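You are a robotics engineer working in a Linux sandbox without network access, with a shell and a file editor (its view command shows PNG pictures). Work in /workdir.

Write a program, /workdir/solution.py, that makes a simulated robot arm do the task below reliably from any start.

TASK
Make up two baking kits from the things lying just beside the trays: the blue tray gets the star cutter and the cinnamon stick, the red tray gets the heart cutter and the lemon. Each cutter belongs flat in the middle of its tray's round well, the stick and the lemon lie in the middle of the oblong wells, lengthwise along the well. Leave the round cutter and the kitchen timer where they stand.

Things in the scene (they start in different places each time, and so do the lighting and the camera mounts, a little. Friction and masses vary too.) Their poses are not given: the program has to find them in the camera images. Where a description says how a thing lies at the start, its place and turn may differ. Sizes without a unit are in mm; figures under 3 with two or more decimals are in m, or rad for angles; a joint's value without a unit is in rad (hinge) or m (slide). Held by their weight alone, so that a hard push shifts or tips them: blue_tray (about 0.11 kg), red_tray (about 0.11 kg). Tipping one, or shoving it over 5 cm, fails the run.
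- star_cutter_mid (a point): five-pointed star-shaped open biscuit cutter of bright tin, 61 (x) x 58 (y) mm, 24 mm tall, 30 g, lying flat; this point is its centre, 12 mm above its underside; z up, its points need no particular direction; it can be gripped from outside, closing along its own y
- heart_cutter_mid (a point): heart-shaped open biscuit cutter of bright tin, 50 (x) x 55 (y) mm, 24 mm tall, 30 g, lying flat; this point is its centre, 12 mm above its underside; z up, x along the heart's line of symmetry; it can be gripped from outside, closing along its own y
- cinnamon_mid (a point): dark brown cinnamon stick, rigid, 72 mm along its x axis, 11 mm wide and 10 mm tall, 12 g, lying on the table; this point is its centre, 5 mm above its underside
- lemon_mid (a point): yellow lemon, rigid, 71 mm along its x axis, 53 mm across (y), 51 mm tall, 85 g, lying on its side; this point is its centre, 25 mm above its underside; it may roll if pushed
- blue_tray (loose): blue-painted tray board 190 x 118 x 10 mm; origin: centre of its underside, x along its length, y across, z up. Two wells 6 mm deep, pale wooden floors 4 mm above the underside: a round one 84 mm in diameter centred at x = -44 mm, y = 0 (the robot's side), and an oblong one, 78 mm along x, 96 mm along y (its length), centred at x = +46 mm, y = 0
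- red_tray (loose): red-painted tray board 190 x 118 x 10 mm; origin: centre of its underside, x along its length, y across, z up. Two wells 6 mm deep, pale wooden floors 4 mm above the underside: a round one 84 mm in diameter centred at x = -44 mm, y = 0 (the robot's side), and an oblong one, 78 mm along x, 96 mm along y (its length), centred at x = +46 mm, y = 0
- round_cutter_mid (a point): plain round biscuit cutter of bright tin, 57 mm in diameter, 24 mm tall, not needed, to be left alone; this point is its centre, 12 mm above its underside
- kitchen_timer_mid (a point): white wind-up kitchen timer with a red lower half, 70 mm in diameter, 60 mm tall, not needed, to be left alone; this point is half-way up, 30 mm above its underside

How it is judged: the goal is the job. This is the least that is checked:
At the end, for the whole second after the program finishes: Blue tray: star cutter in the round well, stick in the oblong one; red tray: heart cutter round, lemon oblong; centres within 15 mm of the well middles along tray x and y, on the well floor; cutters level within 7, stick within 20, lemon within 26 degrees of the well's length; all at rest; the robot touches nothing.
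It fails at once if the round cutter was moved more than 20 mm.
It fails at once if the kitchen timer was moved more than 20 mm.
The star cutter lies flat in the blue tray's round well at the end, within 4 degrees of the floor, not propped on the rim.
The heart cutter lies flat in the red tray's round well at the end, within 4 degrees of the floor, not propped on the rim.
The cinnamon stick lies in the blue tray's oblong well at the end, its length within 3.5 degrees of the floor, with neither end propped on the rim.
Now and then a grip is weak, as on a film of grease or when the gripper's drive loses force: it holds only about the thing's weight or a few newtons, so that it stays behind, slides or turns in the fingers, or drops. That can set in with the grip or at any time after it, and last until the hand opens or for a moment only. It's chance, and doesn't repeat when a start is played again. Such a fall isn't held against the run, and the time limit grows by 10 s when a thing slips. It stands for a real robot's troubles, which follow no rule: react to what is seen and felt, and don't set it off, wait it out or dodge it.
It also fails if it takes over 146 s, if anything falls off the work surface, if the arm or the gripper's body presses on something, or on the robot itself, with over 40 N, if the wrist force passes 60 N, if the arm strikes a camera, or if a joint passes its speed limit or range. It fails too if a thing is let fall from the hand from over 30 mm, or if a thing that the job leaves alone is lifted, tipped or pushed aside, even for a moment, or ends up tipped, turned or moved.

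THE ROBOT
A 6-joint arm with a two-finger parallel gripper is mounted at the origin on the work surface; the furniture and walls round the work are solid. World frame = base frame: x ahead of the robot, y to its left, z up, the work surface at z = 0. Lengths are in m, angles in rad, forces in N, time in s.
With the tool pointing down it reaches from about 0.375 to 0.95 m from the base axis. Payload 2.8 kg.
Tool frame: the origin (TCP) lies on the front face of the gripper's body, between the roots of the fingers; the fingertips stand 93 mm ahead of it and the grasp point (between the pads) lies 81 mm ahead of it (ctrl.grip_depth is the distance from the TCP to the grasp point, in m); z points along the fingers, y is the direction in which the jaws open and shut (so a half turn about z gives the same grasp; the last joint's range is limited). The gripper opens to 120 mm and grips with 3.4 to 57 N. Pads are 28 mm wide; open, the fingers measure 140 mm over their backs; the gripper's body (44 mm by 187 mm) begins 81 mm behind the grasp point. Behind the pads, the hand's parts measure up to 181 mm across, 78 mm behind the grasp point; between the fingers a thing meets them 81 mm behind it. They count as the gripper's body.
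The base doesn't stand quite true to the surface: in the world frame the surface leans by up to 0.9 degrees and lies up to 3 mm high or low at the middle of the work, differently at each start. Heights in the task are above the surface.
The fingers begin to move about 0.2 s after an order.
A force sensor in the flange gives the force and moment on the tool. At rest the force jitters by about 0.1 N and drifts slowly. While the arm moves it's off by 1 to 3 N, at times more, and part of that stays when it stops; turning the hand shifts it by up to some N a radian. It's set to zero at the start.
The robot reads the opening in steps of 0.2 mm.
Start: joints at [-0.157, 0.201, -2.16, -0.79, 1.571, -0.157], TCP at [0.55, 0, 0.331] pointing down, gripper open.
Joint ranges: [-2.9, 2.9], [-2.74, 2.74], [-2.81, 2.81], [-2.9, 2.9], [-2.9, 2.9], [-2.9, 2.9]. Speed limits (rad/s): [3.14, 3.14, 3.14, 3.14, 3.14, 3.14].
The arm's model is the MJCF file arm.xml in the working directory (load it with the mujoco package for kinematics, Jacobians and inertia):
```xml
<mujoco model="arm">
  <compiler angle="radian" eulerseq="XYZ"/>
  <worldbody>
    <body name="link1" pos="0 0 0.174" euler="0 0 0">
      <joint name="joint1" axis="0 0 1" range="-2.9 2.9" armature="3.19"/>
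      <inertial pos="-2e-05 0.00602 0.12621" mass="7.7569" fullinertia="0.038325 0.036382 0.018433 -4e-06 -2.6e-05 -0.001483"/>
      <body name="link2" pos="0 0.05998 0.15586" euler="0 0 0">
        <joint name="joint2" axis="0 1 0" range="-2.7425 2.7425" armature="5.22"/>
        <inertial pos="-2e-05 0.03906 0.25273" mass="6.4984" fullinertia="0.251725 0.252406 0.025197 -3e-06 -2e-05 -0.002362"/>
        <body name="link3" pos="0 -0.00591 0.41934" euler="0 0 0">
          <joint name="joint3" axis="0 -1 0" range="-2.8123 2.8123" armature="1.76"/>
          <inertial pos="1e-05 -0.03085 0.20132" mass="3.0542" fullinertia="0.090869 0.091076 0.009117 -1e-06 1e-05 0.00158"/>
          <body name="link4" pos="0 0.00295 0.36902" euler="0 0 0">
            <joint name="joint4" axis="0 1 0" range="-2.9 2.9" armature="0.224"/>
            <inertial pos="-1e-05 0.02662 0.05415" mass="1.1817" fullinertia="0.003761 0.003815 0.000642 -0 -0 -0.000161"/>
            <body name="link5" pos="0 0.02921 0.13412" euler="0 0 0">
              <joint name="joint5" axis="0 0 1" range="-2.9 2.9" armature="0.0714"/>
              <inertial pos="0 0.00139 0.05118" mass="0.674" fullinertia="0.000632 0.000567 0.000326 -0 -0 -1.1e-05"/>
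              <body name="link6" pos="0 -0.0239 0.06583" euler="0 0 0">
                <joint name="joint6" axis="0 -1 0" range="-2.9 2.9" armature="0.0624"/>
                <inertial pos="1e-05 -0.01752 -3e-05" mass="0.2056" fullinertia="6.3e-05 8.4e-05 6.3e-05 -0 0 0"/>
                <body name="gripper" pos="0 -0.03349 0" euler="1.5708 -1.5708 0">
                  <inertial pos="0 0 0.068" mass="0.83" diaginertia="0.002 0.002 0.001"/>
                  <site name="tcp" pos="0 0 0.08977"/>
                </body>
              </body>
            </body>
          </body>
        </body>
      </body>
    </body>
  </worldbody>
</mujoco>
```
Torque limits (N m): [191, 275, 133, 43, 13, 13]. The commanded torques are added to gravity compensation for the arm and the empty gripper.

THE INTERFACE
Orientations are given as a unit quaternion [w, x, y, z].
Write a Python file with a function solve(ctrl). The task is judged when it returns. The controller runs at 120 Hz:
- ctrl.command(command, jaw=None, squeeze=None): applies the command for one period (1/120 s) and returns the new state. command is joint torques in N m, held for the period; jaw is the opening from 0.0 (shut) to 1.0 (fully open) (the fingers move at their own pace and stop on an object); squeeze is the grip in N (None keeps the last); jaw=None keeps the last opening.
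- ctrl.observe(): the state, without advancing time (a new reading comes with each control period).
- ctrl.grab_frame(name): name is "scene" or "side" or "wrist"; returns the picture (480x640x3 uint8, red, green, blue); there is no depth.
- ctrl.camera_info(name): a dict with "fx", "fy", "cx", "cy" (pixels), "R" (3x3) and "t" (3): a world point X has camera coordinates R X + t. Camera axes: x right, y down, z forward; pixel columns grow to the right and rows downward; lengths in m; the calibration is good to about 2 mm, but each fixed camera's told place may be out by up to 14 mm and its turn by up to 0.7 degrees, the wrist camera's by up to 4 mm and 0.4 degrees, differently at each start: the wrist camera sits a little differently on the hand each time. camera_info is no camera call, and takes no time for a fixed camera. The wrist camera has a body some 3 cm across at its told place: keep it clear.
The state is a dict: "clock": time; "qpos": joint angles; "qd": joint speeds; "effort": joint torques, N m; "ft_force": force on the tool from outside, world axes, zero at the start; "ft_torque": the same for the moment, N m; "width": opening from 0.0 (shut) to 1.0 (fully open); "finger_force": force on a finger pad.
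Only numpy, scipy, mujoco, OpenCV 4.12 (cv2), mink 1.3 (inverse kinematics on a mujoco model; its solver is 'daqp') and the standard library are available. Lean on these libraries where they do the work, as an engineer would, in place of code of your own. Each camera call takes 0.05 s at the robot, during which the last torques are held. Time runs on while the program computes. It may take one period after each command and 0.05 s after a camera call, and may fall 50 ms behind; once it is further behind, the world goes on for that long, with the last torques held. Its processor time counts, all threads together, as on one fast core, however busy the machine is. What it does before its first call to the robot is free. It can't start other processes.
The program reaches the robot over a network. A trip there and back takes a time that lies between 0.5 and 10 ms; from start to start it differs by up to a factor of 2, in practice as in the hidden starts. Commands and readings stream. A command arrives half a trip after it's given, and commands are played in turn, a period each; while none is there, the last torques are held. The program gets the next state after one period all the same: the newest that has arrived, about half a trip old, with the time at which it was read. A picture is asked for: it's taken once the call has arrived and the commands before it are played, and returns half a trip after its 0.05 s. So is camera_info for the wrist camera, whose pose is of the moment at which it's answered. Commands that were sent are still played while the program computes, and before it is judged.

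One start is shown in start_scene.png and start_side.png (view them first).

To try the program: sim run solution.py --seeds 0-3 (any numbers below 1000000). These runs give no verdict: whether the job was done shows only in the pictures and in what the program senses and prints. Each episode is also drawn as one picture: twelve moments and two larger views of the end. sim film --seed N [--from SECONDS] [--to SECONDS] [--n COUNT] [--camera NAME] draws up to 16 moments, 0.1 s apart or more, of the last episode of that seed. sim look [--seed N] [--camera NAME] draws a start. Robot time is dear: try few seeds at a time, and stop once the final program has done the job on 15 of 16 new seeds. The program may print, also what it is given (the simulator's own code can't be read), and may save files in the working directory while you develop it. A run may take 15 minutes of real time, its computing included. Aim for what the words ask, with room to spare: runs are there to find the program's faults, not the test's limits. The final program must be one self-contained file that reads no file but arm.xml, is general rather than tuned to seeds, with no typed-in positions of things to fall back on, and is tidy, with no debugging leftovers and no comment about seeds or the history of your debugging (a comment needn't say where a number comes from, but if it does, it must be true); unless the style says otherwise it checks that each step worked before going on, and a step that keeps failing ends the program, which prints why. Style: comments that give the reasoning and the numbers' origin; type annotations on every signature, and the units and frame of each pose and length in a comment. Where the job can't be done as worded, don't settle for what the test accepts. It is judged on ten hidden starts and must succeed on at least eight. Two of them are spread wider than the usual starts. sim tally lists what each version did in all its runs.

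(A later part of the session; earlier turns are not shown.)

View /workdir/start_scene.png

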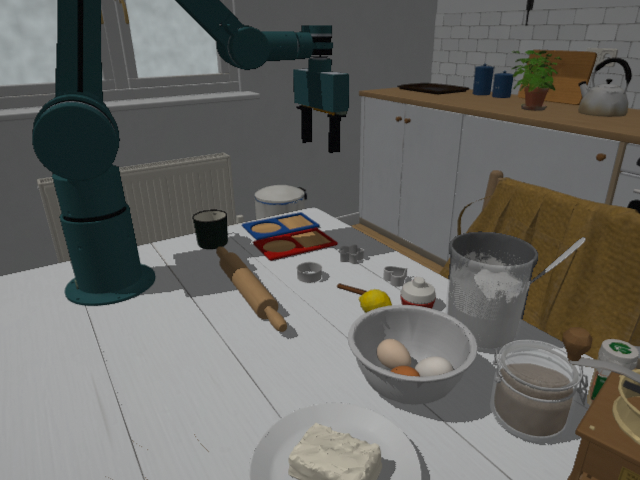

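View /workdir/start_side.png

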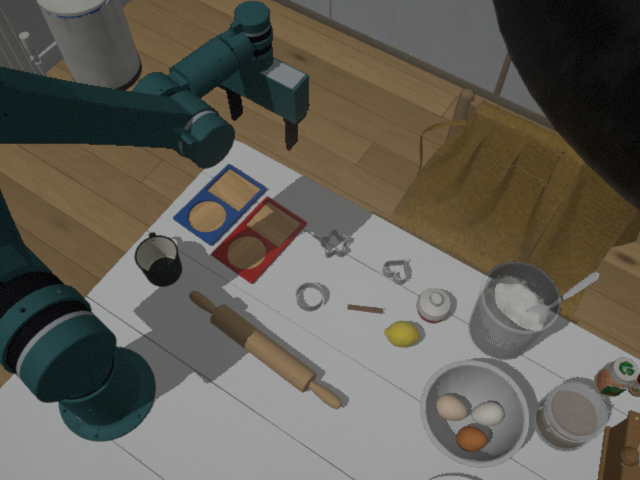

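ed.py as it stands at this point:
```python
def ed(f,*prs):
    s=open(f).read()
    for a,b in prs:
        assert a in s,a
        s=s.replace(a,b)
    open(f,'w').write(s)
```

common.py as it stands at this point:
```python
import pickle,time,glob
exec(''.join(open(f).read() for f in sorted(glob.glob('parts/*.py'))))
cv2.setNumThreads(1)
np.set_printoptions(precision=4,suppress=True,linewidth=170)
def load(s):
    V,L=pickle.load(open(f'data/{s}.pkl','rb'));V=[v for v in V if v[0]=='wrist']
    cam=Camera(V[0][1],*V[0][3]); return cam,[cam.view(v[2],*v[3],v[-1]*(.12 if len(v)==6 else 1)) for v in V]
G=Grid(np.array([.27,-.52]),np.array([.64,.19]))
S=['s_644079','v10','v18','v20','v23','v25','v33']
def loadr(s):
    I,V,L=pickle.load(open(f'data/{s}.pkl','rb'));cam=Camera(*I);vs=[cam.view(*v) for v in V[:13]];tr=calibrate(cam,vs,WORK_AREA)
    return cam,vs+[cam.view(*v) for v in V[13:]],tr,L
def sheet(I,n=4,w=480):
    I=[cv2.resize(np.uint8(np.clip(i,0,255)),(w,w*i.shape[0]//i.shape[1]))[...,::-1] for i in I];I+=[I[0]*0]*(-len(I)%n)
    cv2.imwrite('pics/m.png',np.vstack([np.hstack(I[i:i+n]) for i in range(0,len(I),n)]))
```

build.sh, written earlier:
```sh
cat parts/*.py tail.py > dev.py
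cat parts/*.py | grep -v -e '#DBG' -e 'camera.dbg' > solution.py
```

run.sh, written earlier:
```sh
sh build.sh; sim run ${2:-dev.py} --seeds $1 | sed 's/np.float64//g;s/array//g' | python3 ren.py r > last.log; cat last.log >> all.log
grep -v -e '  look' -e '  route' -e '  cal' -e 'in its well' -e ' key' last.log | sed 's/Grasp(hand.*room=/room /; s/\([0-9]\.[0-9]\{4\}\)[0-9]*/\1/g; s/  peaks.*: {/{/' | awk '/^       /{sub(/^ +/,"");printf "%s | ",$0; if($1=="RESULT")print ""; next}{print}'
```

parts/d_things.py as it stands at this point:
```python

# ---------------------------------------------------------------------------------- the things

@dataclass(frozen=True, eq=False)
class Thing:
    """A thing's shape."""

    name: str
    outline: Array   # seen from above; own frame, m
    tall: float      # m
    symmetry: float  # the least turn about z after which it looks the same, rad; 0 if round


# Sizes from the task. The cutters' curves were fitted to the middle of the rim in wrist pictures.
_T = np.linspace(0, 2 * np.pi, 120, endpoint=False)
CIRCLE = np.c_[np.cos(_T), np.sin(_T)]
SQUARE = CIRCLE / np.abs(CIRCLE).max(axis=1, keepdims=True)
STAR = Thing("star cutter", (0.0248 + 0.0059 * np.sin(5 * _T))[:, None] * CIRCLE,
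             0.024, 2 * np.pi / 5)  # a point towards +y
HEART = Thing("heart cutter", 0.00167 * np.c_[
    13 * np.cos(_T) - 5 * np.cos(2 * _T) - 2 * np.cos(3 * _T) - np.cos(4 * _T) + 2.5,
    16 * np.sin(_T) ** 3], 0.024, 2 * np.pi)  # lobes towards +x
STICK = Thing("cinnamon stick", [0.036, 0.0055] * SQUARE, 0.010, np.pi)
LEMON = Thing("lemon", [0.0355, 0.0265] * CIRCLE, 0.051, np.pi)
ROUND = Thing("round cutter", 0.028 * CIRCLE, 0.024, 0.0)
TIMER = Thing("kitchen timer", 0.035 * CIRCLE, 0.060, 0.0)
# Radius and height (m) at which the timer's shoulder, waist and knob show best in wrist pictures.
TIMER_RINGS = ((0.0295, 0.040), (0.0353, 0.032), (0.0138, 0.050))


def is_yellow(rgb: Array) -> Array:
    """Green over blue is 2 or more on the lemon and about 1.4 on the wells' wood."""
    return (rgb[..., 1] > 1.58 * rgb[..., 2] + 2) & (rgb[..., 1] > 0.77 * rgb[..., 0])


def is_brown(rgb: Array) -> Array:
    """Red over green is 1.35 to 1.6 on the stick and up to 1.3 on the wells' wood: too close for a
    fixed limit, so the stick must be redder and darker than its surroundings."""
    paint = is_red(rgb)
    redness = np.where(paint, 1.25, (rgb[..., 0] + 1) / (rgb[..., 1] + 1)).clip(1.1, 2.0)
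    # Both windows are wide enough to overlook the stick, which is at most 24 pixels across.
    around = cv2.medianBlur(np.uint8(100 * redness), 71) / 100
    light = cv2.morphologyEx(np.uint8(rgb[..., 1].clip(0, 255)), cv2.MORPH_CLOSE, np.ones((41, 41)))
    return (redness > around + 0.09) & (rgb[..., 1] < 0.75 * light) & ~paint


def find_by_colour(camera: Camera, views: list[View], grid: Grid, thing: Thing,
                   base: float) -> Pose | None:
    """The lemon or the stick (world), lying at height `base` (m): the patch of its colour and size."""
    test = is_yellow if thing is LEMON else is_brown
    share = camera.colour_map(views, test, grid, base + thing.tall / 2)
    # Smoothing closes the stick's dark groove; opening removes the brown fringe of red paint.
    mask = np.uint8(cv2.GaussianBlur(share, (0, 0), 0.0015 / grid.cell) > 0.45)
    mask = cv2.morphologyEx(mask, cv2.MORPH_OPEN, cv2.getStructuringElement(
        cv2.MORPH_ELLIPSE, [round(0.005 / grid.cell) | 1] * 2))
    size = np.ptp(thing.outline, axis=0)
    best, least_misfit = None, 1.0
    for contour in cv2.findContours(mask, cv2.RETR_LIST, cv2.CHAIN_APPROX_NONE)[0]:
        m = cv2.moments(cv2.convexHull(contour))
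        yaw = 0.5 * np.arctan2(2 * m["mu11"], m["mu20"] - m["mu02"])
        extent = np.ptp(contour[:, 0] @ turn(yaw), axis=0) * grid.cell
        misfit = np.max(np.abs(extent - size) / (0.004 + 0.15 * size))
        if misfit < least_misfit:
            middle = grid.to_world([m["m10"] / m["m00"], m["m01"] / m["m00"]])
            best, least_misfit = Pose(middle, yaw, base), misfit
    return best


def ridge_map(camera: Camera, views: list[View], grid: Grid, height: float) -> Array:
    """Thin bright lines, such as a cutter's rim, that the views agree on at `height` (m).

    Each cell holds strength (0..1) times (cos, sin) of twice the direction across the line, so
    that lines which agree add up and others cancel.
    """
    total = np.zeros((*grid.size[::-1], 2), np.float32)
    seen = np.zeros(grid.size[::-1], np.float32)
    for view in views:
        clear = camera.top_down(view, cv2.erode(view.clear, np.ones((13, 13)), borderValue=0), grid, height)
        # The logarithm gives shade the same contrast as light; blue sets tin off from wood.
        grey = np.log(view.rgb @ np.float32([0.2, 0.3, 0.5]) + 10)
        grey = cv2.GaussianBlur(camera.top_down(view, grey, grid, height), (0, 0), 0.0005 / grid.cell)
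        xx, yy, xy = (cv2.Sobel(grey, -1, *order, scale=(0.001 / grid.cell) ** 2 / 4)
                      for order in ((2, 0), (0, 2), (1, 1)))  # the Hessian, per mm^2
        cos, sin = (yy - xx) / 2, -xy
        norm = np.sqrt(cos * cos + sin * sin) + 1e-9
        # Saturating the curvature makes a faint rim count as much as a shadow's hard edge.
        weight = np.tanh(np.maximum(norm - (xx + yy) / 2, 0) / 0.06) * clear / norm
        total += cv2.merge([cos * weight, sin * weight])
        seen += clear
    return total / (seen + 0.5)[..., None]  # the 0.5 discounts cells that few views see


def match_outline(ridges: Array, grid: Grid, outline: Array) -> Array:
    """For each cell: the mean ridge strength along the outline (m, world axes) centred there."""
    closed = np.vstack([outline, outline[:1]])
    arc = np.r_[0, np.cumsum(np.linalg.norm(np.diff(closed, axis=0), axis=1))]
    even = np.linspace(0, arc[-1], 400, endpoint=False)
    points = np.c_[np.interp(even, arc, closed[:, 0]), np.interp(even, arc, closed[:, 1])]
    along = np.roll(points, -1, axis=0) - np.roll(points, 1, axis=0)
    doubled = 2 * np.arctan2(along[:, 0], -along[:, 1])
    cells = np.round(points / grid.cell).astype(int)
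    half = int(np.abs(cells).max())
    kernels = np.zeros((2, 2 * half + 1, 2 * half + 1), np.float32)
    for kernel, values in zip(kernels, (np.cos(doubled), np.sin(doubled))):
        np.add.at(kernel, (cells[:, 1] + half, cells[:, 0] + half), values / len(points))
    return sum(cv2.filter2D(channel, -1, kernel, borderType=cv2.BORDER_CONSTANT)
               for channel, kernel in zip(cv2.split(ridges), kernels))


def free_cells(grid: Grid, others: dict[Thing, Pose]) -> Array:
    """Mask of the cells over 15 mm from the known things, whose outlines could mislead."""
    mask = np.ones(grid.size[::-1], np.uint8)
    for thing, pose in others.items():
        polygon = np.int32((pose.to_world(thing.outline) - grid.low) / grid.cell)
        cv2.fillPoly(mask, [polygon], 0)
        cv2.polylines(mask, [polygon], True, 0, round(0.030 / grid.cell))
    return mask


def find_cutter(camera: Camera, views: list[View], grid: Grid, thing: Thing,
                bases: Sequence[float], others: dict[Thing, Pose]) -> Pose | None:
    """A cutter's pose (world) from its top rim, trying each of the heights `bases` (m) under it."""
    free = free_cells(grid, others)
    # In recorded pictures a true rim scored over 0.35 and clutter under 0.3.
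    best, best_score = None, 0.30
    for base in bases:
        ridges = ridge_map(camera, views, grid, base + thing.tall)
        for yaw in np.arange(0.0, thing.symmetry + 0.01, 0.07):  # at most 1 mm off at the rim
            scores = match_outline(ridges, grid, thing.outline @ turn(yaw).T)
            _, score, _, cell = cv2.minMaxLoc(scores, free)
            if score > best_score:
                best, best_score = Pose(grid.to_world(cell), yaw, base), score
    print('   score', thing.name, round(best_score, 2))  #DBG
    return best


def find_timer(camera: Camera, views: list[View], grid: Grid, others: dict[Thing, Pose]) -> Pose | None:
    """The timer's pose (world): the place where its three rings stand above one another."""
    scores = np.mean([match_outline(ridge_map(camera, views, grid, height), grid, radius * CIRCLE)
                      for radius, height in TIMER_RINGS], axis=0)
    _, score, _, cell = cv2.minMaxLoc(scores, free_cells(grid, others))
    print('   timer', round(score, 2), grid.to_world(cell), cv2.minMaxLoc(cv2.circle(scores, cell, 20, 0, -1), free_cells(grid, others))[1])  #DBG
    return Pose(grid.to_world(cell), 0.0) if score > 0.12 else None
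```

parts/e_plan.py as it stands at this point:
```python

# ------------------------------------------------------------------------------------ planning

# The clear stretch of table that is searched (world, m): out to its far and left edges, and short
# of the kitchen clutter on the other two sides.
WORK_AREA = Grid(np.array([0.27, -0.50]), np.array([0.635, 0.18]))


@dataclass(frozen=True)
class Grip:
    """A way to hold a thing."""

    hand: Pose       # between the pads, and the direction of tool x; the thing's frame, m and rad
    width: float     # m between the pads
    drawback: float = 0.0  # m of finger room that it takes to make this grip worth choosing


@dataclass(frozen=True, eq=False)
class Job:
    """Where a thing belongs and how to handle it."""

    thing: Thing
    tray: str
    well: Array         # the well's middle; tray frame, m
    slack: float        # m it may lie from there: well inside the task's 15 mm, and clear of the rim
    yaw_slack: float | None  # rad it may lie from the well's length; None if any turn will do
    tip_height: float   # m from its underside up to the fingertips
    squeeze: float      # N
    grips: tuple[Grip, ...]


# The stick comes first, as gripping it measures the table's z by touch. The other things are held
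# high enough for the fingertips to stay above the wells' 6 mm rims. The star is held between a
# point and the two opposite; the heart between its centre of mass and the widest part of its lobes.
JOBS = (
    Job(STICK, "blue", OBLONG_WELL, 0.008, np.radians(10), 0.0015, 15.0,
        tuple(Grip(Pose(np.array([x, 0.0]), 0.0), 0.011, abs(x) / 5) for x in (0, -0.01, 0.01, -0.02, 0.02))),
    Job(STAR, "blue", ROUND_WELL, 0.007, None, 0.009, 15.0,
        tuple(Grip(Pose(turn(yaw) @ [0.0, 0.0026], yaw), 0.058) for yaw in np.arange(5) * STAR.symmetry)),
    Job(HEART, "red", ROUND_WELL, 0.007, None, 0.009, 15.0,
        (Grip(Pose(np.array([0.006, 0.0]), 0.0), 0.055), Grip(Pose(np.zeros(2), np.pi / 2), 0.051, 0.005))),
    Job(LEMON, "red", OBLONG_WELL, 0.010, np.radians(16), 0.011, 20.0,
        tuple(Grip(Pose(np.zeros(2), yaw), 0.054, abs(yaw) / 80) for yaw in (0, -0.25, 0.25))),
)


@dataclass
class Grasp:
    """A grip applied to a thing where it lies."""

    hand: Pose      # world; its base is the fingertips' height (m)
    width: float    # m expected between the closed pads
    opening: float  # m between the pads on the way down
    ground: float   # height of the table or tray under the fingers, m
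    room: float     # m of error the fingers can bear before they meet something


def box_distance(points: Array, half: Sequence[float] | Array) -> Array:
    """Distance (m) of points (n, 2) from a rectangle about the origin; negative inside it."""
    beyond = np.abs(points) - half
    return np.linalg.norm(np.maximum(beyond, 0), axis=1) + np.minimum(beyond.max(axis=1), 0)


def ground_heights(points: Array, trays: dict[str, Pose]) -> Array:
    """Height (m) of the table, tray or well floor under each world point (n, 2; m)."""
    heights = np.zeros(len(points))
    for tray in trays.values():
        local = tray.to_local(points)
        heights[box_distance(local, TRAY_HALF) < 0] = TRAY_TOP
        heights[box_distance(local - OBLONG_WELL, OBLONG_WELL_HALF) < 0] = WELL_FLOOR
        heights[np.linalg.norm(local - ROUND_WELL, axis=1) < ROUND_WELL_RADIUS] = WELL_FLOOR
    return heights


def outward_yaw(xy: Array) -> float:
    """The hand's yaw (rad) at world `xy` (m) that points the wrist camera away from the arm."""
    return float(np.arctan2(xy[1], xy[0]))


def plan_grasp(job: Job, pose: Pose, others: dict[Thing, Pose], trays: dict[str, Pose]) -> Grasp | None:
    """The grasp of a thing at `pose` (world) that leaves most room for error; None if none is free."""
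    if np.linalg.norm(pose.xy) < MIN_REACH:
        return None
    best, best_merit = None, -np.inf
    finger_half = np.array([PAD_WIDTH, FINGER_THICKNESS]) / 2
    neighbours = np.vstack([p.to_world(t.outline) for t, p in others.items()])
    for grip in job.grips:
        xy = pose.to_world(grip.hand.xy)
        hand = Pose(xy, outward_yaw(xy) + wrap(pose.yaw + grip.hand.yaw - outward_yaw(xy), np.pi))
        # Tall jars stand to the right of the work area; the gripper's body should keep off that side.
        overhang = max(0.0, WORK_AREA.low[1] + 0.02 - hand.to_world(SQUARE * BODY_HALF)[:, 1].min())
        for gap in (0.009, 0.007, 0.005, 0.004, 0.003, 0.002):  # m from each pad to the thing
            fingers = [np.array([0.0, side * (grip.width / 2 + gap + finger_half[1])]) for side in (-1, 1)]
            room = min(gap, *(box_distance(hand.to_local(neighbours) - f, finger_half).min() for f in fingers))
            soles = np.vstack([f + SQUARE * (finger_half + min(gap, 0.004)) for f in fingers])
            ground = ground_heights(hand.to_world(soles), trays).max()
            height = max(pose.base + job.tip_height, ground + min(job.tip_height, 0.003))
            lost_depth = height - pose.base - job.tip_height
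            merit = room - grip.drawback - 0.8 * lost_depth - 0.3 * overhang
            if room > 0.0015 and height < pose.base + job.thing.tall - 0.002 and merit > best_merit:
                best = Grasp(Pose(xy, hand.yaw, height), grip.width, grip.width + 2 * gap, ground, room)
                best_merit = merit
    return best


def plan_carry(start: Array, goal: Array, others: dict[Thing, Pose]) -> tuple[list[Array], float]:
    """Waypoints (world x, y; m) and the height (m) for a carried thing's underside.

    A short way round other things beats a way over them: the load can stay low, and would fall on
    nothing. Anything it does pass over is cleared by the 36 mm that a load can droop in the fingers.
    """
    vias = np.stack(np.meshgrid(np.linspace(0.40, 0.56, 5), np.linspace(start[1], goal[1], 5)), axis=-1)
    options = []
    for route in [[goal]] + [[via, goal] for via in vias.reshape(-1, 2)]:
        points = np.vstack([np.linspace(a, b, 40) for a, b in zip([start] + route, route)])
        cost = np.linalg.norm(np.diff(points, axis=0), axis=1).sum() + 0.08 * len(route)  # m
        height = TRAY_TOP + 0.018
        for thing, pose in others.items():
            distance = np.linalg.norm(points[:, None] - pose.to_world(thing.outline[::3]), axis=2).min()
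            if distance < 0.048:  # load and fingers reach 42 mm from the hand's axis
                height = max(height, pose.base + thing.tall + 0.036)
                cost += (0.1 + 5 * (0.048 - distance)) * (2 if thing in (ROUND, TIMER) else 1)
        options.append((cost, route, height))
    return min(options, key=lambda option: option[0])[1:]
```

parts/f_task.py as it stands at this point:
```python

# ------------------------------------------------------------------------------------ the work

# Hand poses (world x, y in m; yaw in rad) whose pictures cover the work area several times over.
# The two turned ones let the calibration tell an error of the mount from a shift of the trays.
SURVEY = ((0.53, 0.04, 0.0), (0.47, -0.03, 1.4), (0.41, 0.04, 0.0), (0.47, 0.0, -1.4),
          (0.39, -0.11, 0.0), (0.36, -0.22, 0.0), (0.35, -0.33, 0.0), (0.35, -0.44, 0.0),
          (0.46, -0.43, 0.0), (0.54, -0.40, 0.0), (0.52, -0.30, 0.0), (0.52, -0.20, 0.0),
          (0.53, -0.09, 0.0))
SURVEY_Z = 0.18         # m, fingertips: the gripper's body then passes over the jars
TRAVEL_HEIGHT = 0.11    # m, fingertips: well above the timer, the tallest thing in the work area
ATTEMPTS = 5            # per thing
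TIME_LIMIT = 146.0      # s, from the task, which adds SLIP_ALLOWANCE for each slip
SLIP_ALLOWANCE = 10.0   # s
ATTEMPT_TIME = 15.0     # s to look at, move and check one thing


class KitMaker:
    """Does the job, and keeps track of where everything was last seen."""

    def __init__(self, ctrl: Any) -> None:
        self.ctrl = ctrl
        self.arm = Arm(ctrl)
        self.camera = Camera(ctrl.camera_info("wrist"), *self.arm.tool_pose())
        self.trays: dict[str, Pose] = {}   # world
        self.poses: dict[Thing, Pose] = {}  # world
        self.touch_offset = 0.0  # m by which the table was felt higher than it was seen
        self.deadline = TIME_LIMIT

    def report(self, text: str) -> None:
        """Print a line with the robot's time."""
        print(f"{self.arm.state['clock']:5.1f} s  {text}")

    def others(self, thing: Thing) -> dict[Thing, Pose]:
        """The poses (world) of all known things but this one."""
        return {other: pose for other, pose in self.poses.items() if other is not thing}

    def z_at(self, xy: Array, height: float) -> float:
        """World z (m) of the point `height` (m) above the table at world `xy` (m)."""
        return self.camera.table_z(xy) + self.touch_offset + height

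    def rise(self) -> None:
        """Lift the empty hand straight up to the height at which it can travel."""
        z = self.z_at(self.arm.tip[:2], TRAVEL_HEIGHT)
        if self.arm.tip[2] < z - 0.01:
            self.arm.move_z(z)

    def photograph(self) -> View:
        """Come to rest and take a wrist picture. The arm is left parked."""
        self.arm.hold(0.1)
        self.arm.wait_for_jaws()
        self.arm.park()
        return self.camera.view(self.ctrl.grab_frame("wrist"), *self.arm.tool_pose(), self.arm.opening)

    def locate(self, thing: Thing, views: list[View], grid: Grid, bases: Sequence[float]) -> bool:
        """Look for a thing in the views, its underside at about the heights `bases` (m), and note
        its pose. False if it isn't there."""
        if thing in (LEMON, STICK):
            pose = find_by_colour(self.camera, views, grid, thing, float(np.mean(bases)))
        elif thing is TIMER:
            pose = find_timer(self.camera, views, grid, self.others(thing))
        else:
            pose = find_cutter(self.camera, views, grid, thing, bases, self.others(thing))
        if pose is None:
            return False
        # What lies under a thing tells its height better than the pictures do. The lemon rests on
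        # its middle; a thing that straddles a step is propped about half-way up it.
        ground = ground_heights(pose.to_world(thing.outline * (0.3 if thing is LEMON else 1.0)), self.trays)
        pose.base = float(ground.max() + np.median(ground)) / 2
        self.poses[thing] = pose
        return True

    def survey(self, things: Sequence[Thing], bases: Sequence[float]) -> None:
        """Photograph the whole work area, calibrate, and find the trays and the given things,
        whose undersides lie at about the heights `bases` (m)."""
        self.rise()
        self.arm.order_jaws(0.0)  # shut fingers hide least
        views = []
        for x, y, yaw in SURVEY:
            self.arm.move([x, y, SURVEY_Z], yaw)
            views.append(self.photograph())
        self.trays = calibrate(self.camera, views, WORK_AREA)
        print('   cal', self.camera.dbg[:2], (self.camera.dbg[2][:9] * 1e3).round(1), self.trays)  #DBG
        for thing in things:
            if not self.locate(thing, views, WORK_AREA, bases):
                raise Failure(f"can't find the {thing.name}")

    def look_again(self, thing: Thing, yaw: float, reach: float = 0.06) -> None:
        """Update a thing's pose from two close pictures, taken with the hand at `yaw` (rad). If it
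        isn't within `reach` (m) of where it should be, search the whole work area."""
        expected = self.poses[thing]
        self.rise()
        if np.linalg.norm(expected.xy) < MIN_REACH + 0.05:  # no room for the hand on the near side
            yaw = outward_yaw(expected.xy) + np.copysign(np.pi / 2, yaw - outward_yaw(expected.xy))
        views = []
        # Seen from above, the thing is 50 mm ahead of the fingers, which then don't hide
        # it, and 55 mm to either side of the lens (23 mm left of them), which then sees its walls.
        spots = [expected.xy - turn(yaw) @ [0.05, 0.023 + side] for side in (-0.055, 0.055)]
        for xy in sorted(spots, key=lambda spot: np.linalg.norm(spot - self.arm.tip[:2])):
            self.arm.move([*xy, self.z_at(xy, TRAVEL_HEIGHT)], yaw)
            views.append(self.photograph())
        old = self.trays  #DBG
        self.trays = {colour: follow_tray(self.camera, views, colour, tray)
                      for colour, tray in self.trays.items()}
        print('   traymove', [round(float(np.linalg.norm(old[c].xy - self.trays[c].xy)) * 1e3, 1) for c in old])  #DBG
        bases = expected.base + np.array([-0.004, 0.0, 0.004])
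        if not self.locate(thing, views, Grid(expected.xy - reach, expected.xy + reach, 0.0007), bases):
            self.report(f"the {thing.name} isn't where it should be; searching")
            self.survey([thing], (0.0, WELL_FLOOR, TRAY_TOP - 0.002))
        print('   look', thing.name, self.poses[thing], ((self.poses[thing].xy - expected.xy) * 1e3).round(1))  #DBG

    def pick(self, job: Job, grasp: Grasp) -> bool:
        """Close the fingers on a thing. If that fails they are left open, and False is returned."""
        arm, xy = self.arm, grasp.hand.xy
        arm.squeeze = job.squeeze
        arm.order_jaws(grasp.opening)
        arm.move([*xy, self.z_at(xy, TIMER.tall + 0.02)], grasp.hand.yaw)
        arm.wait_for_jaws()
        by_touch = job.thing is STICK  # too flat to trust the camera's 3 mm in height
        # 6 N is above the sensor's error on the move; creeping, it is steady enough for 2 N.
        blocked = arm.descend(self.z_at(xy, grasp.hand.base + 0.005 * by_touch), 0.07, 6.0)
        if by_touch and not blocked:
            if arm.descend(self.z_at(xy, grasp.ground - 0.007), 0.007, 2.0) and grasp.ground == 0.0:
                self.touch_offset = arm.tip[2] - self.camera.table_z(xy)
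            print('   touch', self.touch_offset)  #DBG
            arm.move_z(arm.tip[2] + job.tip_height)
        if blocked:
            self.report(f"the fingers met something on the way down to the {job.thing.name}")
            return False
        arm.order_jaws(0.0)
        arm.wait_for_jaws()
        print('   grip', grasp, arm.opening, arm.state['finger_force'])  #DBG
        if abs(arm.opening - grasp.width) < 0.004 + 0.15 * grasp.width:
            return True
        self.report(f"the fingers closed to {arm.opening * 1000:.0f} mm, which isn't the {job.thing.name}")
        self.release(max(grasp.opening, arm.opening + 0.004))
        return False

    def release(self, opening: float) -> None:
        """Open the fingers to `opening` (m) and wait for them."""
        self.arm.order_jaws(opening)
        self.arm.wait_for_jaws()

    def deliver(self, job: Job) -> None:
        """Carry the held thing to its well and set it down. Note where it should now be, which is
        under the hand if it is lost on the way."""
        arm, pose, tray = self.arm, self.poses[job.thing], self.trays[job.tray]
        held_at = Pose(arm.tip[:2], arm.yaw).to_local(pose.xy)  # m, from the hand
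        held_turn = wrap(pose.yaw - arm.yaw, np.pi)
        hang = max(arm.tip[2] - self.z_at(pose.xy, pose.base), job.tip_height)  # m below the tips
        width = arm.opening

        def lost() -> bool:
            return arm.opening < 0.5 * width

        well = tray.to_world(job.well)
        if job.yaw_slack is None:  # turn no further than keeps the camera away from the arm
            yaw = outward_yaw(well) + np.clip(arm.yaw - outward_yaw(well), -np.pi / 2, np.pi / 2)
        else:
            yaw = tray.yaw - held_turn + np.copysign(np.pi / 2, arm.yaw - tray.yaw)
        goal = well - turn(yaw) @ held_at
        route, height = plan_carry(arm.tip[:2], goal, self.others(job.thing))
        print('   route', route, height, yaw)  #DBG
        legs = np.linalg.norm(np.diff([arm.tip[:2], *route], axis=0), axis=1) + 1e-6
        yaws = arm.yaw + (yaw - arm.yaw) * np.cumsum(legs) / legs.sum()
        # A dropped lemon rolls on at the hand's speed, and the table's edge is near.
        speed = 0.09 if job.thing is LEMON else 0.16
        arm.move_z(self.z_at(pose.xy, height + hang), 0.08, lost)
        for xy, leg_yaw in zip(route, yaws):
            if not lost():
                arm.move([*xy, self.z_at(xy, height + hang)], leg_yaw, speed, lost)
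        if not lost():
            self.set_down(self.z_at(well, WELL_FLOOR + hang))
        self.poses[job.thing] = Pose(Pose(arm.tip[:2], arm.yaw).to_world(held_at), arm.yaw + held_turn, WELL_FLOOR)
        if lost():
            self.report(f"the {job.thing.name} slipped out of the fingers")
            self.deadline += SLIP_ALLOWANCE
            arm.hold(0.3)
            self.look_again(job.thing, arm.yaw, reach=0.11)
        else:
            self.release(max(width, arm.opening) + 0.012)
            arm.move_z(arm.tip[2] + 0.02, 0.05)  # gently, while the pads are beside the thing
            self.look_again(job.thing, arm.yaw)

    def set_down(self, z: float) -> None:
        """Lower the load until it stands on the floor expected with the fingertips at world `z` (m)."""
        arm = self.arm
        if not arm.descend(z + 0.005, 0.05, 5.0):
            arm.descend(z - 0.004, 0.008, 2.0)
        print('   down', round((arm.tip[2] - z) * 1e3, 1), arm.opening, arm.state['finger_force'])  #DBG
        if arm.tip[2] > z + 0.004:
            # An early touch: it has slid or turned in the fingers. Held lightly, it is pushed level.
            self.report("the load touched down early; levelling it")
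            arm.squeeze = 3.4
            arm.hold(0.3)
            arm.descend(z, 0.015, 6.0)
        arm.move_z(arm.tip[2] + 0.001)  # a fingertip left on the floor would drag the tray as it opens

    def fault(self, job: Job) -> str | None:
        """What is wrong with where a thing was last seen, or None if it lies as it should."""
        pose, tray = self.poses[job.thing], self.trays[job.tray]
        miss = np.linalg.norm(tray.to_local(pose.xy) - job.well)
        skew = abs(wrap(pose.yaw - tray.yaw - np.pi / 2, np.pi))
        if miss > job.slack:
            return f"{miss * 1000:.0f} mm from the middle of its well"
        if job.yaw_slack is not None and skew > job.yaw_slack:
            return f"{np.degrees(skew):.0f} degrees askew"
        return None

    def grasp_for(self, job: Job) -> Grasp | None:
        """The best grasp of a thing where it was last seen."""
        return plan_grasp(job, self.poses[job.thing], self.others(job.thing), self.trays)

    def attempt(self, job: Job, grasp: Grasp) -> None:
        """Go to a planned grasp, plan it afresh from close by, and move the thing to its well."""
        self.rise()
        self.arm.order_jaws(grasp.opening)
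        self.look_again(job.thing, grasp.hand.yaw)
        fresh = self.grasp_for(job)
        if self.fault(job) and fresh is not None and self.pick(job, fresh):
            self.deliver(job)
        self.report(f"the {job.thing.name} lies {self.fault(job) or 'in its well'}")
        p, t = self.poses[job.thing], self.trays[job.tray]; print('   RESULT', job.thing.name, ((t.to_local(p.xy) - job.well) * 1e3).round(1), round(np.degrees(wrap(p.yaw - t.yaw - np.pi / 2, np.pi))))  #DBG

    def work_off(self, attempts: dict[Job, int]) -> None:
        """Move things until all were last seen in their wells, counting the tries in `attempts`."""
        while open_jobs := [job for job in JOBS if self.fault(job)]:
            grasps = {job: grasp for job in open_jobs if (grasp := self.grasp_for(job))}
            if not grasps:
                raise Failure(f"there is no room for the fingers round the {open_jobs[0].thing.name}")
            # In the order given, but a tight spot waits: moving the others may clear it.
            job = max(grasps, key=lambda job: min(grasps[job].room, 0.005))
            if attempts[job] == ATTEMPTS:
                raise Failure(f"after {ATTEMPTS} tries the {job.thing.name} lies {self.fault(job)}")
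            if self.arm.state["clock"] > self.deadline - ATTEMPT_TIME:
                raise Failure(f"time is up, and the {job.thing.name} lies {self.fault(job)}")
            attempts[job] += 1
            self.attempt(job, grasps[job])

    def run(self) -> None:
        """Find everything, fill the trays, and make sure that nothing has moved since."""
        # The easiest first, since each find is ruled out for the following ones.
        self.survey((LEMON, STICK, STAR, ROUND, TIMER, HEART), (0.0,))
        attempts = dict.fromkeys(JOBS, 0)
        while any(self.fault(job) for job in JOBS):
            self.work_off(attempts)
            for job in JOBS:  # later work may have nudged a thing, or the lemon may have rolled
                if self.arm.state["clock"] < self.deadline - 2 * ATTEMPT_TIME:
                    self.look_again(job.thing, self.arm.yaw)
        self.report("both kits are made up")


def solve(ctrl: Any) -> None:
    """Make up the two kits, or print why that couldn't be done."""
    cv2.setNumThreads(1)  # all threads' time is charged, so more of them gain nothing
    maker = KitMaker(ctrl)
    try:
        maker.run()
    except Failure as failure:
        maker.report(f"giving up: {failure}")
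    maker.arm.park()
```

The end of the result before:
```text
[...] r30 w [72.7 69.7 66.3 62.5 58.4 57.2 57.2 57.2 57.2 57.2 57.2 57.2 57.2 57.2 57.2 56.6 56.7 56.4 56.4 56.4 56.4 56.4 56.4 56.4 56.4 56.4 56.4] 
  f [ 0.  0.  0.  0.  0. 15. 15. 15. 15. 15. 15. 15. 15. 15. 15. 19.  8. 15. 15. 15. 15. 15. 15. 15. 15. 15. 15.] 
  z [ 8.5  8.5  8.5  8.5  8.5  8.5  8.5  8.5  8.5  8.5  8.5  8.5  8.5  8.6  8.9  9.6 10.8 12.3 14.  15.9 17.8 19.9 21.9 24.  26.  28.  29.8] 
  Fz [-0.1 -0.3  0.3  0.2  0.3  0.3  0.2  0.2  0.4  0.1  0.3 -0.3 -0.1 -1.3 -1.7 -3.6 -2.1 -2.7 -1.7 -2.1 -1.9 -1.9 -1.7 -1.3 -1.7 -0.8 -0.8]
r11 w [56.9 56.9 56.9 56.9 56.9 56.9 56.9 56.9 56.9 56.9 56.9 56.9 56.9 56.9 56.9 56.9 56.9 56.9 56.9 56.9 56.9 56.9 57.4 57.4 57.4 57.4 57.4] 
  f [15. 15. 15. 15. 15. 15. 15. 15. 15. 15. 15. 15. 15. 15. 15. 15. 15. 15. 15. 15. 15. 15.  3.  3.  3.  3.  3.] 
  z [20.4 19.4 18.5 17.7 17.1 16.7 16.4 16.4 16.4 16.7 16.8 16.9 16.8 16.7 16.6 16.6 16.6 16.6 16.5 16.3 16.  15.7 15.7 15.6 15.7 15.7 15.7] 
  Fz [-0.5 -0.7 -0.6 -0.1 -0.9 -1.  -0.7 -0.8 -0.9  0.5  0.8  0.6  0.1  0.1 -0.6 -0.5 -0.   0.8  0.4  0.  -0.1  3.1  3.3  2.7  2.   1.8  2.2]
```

```bash
cd /workdir; python3 - <<'E'
from ed import ed
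s=open('parts/d_things.py').read()
a=s.index('def ridge_map');b=s.index('def match_outline')
s=s[:a]+'''def ridges_in(image: Array, grid: Grid, blur: float, full: float) -> Array:
    """Thin bright lines in a top-down image, after smoothing by `blur` (m).

    Each cell holds strength (0..1) times (cos, sin) of twice the direction across the line, so
    that lines which agree add up and others cancel. Strength saturates at the curvature `full`
    (per mm^2), which makes a faint rim count as much as a shadow's hard edge.
    """
    image = cv2.GaussianBlur(image, (0, 0), blur / grid.cell)
    xx, yy, xy = (cv2.Sobel(image, -1, *order, scale=(0.001 / grid.cell) ** 2 / 4)
                  for order in ((2, 0), (0, 2), (1, 1)))
    cos, sin = (yy - xx) / 2, -xy
    norm = np.sqrt(cos * cos + sin * sin) + 1e-9
    weight = np.tanh(np.maximum(norm - (xx + yy) / 2, 0) / full) / norm
    return cv2.merge([cos * weight, sin * weight])


def outline_map(camera: Camera, views: list[View], grid: Grid, height: float, wall: float = 0.0) -> Array:
    """Ridges where the views agree on a bright rim at `height` (m), plus those where they agree on
    a dark wall reaching `wall` (m) down from it. Side light shows the rim best, shade the wall."""
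    total = np.zeros((*grid.size[::-1], 2), np.float32)
    seen = np.zeros((*grid.size[::-1], 1), np.float32)
    for view in views:
        inside = cv2.erode(view.clear, np.ones((13, 13)), borderValue=0)
        clear = camera.top_down(view, inside, grid, height)[..., None]
        # The logarithm gives shade the same contrast as light; blue sets tin off from wood.
        grey = np.log(view.rgb @ np.float32([0.2, 0.3, 0.5]) + 10)
        total += clear * ridges_in(camera.top_down(view, grey, grid, height), grid, 0.0005, 0.06)
        if wall:
            dark = np.tanh(cv2.morphologyEx(grey, cv2.MORPH_BLACKHAT, np.ones((25, 25))) / 0.3)
            upright = np.min([camera.top_down(view, dark, grid, height - share * wall)
                              for share in (0.2, 0.5, 0.9)], axis=0)
            total += clear * ridges_in(upright, grid, 0.0008, 0.15)
        seen += clear
    return total / (seen + 0.5)  # the 0.5 discounts cells that few views see


'''+s[b:]
s=s.replace("ridge_map(camera, views, grid, base + thing.tall)","outline_map(camera, views, grid, base + thing.tall, thing.tall)").replace("ridge_map(","outline_map(")
open('parts/d_things.py','w').write(s)
E
cat > t3.py <<'E'
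from common import *
import io,contextlib,sys
def best(r,g,th,m): 
    return max((*cv2.minMaxLoc(match_outline(r,g,th.outline@turn(y).T),m)[1::2],y) for y in np.arange(0,th.symmetry+.01,.07))
def one(f):
    k=KitMaker.__new__(KitMaker);k.camera,va,k.trays,L=loadr(f[5:-4]);k.poses={};vs=va[:13]
    with contextlib.redirect_stdout(io.StringIO()):
        for th in (LEMON, STICK, STAR, ROUND, TIMER, HEART): k.locate(th,vs,WORK_AREA,(0.,))
    r=outline_map(k.camera,vs,WORK_AREA,.024,.024);fr=free_cells(WORK_AREA,k.poses)
    o=f+' '+' '.join('%s %.2f/%.2f'%(th.name[:5],best(r,WORK_AREA,th,free_cells(WORK_AREA,k.others(th)))[0],best(r,WORK_AREA,th,fr)[0]) for th in (STAR,ROUND,HEART))
    for j in JOBS[1:3]:
      for nm,p,b in (('T',k.poses[j.thing].xy,0),('W',k.trays[j.tray].to_world(j.well),.004)):
        g=Grid(p-.06,p+.06,.0007);o+=' | '+nm
        for i in range(13,len(va)-1):
            v=va[i:i+2];m=(v[0].origin+v[1].origin)/2+v[0].axes@[.05,-.023,0]
            if np.linalg.norm(m[:2]-p)<.025 and abs(v[0].axes-v[1].axes).max()<.05:
                s,c,y=best(outline_map(k.camera,v,g,.024+b,.024),g,j.thing,None);o+=' %.2f(%.1f)'%(s,1e3*np.linalg.norm(g.to_world(c)-p))
        if b: o+=' empty %.2f'%best(outline_map(k.camera,[vs[2],vs[4]],g,.028,.024),g,j.thing,None)[0]
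    return o
from multiprocessing import Pool
for o in Pool(4).map(one,sorted(glob.glob('data/r*.pkl'))): print(o)
E
OMP_NUM_THREADS=1 python3 t3.py
```

```text
data/r1.pkl star  0.81/0.20 round 0.89/0.23 heart 1.11/0.33 | T 0.72(0.9) | W 0.74(0.3) 0.16(1.0) empty 0.15 | T 0.79(0.9) | W 0.80(1.6) empty 0.27
data/r11.pkl star  0.98/0.20 round 0.92/0.22 heart 0.89/0.33 | T 0.94(0.3) | W 0.89(2.0) 0.93(2.6) empty 0.15 | T 0.97(0.9) | W 1.08(0.5) 1.10(0.5) empty 0.30
data/r18.pkl star  0.83/0.19 round 0.93/0.21 heart 0.84/0.34 | T 0.73(0.3) | W 0.83(1.5) 0.97(1.5) empty 0.17 | T 0.80(0.9) 0.79(0.3) | W 0.80(0.9) 1.04(0.9) empty 0.33
data/r20.pkl star  0.94/0.18 round 1.08/0.23 heart 0.83/0.28 | T 0.76(0.5) | W 0.75(3.8) empty 0.14 | T 0.58(0.3) | W 0.71(1.0) empty 0.24
data/r22.pkl star  1.10/0.23 round 0.91/0.23 heart 1.36/0.36 | T 0.99(0.5) | W 1.05(1.6) 1.09(1.6) empty 0.14 | T 1.14(0.7) | W 1.06(0.5) 1.12(0.5) empty 0.26
data/r25.pkl star  0.87/0.16 round 0.96/0.23 heart 0.98/0.30 | T 0.81(1.0) | W 0.99(3.3) 0.99(3.3) empty 0.14 | T 1.00(0.3) | W 0.96(0.3) 0.95(0.3) empty 0.33
data/r30.pkl star  0.90/0.19 round 1.07/0.23 heart 1.10/0.33 | T 0.96(0.3) | W 0.96(2.5) 0.95(2.5) empty 0.16 | T 0.95(0.5) | W 0.91(1.0) 0.92(0.5) empty 0.29
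data/r35.pkl star  1.06/0.21 round 0.99/0.24 heart 1.08/0.35 | T 0.90(0.3) | W 0.92(0.3) 0.92(0.3) empty 0.16 | T 1.13(0.3) | W 1.13(0.9) 1.12(5.1) empty 0.29
```

```bash
cd /workdir; python3 - <<'E'
from ed import ed
ed('parts/d_things.py',
("    # In recorded pictures a true rim scored over 0.35 and clutter under 0.3.\n    best, best_score = None, 0.30","    best, best_score = None, 0.42  # in wrist pictures a cutter scores about 0.9, clutter up to 0.36"),
("0.07):  # at most 1 mm off at the rim","100 * grid.cell):  # 3 cells at the rim"),
('''cells over 15 mm from the known things, whose outlines could mislead."""''','''cells outside the known things, whose outlines could mislead."""'''),
("        cv2.polylines(mask, [polygon], True, 0, round(0.030 / grid.cell))\n",""),
("    return Pose(grid.to_world(cell), 0.0) if score > 0.12 else None","    # In wrist pictures the timer scores about 0.35, clutter up to 0.15.\n    return Pose(grid.to_world(cell), 0.0) if score > 0.17 else None"),
("from its top rim, trying","from its outline, trying"))
ed('parts/e_plan.py',("[0.27, -0.50]","[0.27, -0.52]"),("low[1] + 0.02","low[1] + 0.035"),
("and short\n# of the kitchen clutter","and up\n# to the kitchen clutter"),
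("worth choosing\n","worth choosing\n    higher: float = 0.0    # m by which the fingertips stay higher than usual\n"),
("for x in (0, -0.01, 0.01, -0.02, 0.02))),","for x in (0, -0.01, 0.01, -0.02, 0.02))\n        + (Grip(Pose(np.zeros(2), np.pi / 2), 0.072, 0.008, 0.0055),)),  # by its ends, above the rim"),
("np.pi / 2), 0.051,","np.pi / 2), 0.050,"),("yaw), 0.054,","yaw), 0.053,"),
("""            height = max(pose.base + job.tip_height, ground + min(job.tip_height, 0.003))
            lost_depth = height - pose.base - job.tip_height
            merit = room - grip.drawback - 0.8 * lost_depth - 0.3 * overhang""",
"""            wanted = pose.base + job.tip_height + grip.higher
            height = max(wanted, ground + min(job.tip_height, 0.003))  # a tray may keep the tips up
            merit = room - grip.drawback - 0.8 * (height - wanted) - 0.3 * overhang"""))
ed('parts/f_task.py',
("# 6 N is above the sensor's error on the move; creeping, it is steady enough for 2 N.\n        blocked","blocked"),
("0.07, 6.0)","0.05, BUMP_FORCE)"),("0.007, 2.0)","CREEP, TOUCH_FORCE)"),
("grasp.hand.base + 0.005 * by_touch","grasp.hand.base + 0.006 * by_touch"),
("arm.move_z(arm.tip[2] + job.tip_height)","arm.move_z(arm.tip[2] + grasp.hand.base - grasp.ground)"),
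("z + 0.005, 0.05, 5.0","z + 0.006, 0.04, BUMP_FORCE"),("z - 0.004, 0.008, 2.0","z - 0.006, CREEP, TOUCH_FORCE"),("0.015, 6.0)","0.015, BUMP_FORCE)"),("> z + 0.004:","> z + 0.006:"),
("ATTEMPTS = 5 ","BUMP_FORCE = 6.0        # N; twice the force sensor's error on the move\nTOUCH_FORCE = 3.0       # N; above its noise while creeping\nCREEP = 0.008           # m/s; the arm then stops within a fraction of a mm of a touch\nATTEMPTS = 5 "),
("""        if not lost():
            self.set_down(""","""        if job.thing is LEMON and not lost():
            held_turn = self.straighten_lemon(held_turn, height)
        if not lost():
            self.set_down("""),
("    def set_down(",'''    def straighten_lemon(self, assumed_turn: float, base: float) -> float:
        """The faceted lemon tends to snap round between the pads as it is lifted. Look at it, its
        underside at height `base` (m), turn the hand to make up for the difference from
        `assumed_turn`, and return its real turn from tool x (both rad)."""
        view = self.photograph()
        view.clear[:] = 1.0  # the mask's margin would cut into it, and the fingers aren't yellow
        xy = self.arm.tip[:2]
        seen = find_by_colour(self.camera, [view], Grid(xy - 0.06, xy + 0.06), LEMON, base)
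        print('   inhand', seen and (seen.xy - xy, wrap(seen.yaw - self.arm.yaw, np.pi)))  #DBG
        if seen is None:
            return assumed_turn
        error = np.clip(wrap(seen.yaw - self.arm.yaw - assumed_turn, np.pi), -0.35, 0.35)
        self.arm.move(self.arm.tip, self.arm.yaw - error)
        return assumed_turn + error

    def set_down('''))
E
cat > inject.py <<'E'

_del=KitMaker.deliver;_send=Arm.send;ST={'t':None,'done':set()}
def deliver(s,job):
    rng=np.random.default_rng(int(s.trays['red'].xy[0]*1e6))
    if job not in ST['done'] and (job.thing is not LEMON or len(ST['done'])<4):
        ST['done'].add(job);d=np.linalg.norm(s.trays[job.tray].to_world(job.well)-s.arm.tip[:2])
        ST['goal']=(s.trays[job.tray].to_world(job.well),rng.choice([.02,.035,.06,.6*d]));ST['t']=None
    _del(s,job)
def send(s,t):
    if ST.get('goal') and np.linalg.norm(s.tip[:2]-ST['goal'][0])<ST['goal'][1]:
        print('inject',ST['goal'][1]);ST['goal']=None;ST['t']=s.state['clock'];ST['w']=s.state['width']+.04
    j=s.jaw
    if ST['t'] and s.state['clock']<ST['t']+.25: s.jaw=ST['w']
    _send(s,t);s.jaw=j
KitMaker.deliver=deliver;Arm.send=send
E
sh build.sh; cat dev.py inject.py > drop.py; sh run.sh 35,12,13 drop.py | sed 's/traymove \[0\.., 0\..\] | //g'
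```

```text
seed 35: ran (95.48 s, 9.84 s of it while the program computed)
{'wrist_N': 13.05, 'joint_speed': 0.64}
  printed:
score star cutter 1.19 | score round cutter 0.99 | timer 0.27 [ 0.32  -0.362] 0.1243 | score heart cutter 1.02 | touch 0.0026 | grip room 0.009) 0.0105 14.9996 |     inject 0.06
down 9.0 0.0004 3.2219 |      24.6 s  the load touched down early; levelling it
     25.4 s  the cinnamon stick slipped out of the fingers
RESULT cinnamon stick [-2.1 -1.3] 1 | 
score star cutter 0.92 | grip room 0.009) 0.0573 14.9096 |     inject 0.06
down 13.6 0.0044 6.7696 |      34.8 s  the load touched down early; levelling it
     36.1 s  the star cutter slipped out of the fingers
score star cutter 1.01 | RESULT star cutter [2.  6.3] -31 | 
score heart cutter 1.11 | grip room 0.009) 0.0547 14.9994 |     inject 0.06
down 14.9 0.0004 5.2504 |      48.5 s  the load touched down early; levelling it
     49.3 s  the heart cutter slipped out of the fingers
score heart cutter 0.87 |      52.0 s  the heart cutter lies 11 mm from the middle of its well
RESULT heart cutter [9.8 5.1] -51 | 
score heart cutter 0.91 | grip room 0.009) 0.0552 14.8734 | down -0.5 0.0552 14.8740 | score heart cutter 1.05 | RESULT heart cutter [2.8 0.2] -46 | 
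grip room 0.009) 0.0509 19.9992 |     inject 0.06
     75.5 s  the lemon slipped out of the fingers
traymove [0.0, 1.0] |      77.5 s  the lemon lies 28 mm from the middle of its well
RESULT lemon [  0.8 -28.1] -9 | 
grip room 0.009) 0.0511 19.9996 | inhand (([ 0.0014, -0.0023]), (0.1162)) | down -0.3 0.0511 19.9997 | RESULT lemon [ 0.9 -5.7] -4 | 
score star cutter 1.01 | score heart cutter 1.02 |      94.1 s  both kits are made up
seed 12: ran (104.34 s, 9.53 s of it while the program computed)
{'wrist_N': 14.18, 'joint_speed': 0.65}
  printed:
score star cutter 1.06 | score round cutter 0.99 | timer 0.5 [ 0.56  -0.242] 0.1125 | score heart cutter 0.85 | touch 0.0002 | grip room 0.009) 0.0105 14.9944 |     inject 0.035
down 9.1 0.0004 3.2746 |      27.1 s  the load touched down early; levelling it
     27.8 s  the cinnamon stick slipped out of the fingers
     30.0 s  the cinnamon stick lies 11 mm from the middle of its well
RESULT cinnamon stick [11.   3.2] 1 | 
touch 0.0002 | grip room 0.007) 0.0105 14.9988 | down 0.1 0.0105 14.9963 | RESULT cinnamon stick [ 0.6 -0.5] 1 | 
score star cutter 0.98 | grip room 0.009) 0.0573 14.9834 |     inject 0.035
down 14.7 0.0004 5.2782 |      49.2 s  the load touched down early; levelling it
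     50.0 s  the star cutter slipped out of the fingers
score star cutter 1.03 |      52.2 s  the star cutter lies 8 mm from the middle of its well
RESULT star cutter [-7.9 -1.8] -22 | 
score star cutter 0.96 | grip room 0.009) 0.0573 14.7574 | down -0.1 0.0573 14.7612 | score star cutter 0.98 | RESULT star cutter [0.3 0.4] -22 | 
score heart cutter 1.31 | grip room 0.009) 0.0547 14.9988 |     inject 0.02
down 16.0 0.0004 5.0270 |      74.7 s  the load touched down early; levelling it
     75.6 s  the heart cutter slipped out of the fingers
score heart cutter 1.02 |      77.7 s  the heart cutter lies 18 mm from the middle of its well
RESULT heart cutter [-0.9 17.6] 3 | 
score heart cutter 0.78 | grip room 0.009) 0.0547 14.9928 | down 1.9 0.0547 15.0005 | score heart cutter 0.96 | RESULT heart cutter [1.3 2.8] 3 | 
grip room 0.009) 0.0507 19.9992 |     inject 0.035
inhand None |     100.9 s  the lemon slipped out of the fingers
    103.0 s  the lemon lies 34 mm from the middle of its well
RESULT lemon [-33.1  -8.4] -13 | 
    103.0 s  giving up: there is no room for the fingers round the lemon
seed 13: ran (117.27 s, 11.01 s of it while the program computed)
{'wrist_N': 17.12, 'joint_speed': 0.65}
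  printed:
score star cutter 0.72 | score round cutter 0.8 | timer 0.31 [ 0.535 -0.185] 0.1326 | score heart cutter 0.88 | touch -0.0012 | grip room 0.009) 0.0105 14.9960 |     inject 0.1596
     23.8 s  the cinnamon stick slipped out of the fingers
     25.9 s  the cinnamon stick isn't where it should be; searching
     38.8 s  the cinnamon stick lies 87 mm from the middle of its well
RESULT cinnamon stick [ -8.8 -86.7] -3 | 
touch -0.0005 | grip room 0.009) 0.0105 14.9963 | down 4.3 0.0105 14.9935 | RESULT cinnamon stick [-0.2 -1. ] 0 | 
score star cutter 0.86 | grip room 0.009) 0.0570 14.8352 |     inject 0.0728
down 14.4 0.0014 11.4794 |      57.5 s  the load touched down early; levelling it
     58.3 s  the star cutter slipped out of the fingers
traymove [1.0, 0.0] | score star cutter 0.72 |      60.9 s  the star cutter lies 13 mm from the middle of its well
RESULT star cutter [  6.4 -11.3] -55 | 
score star cutter 0.8 | grip room 0.009) 0.0572 14.8953 | down 3.0 0.0572 14.8929 | score star cutter 0.76 | RESULT star cutter [ 0.5 -0.4] -55 | 
score heart cutter 1.14 | grip room 0.009) 0.0547 14.9995 |     inject 0.3164
     79.3 s  the heart cutter slipped out of the fingers
traymove [1.9, 0.0] | score heart cutter 0.6 |      81.3 s  the heart cutter lies 263 mm from the middle of its well
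RESULT heart cutter [   8.1 -262.4] 64 | 
score heart cutter 0.97 | grip room 0.009) 0.0545 15.0000 | down 0.0 0.0545 15.0010 | score heart cutter 1.03 | RESULT heart cutter [ 0.8 -0.1] 64 | 
grip room 0.009) 0.0509 19.9997 |     inject 0.02
inhand None |     106.9 s  the lemon slipped out of the fingers
RESULT lemon [-2.2  1.9] 5 | 
score star cutter 0.89 | score heart cutter 0.99 |     115.9 s  both kits are made up
seed 12 drawn, picture: /workdir/pics/film_22_12.png
seed 13 drawn, picture: /workdir/pics/film_22_13.png
seed 35 drawn, picture: /workdir/pics/film_22_35.png
3 run
```

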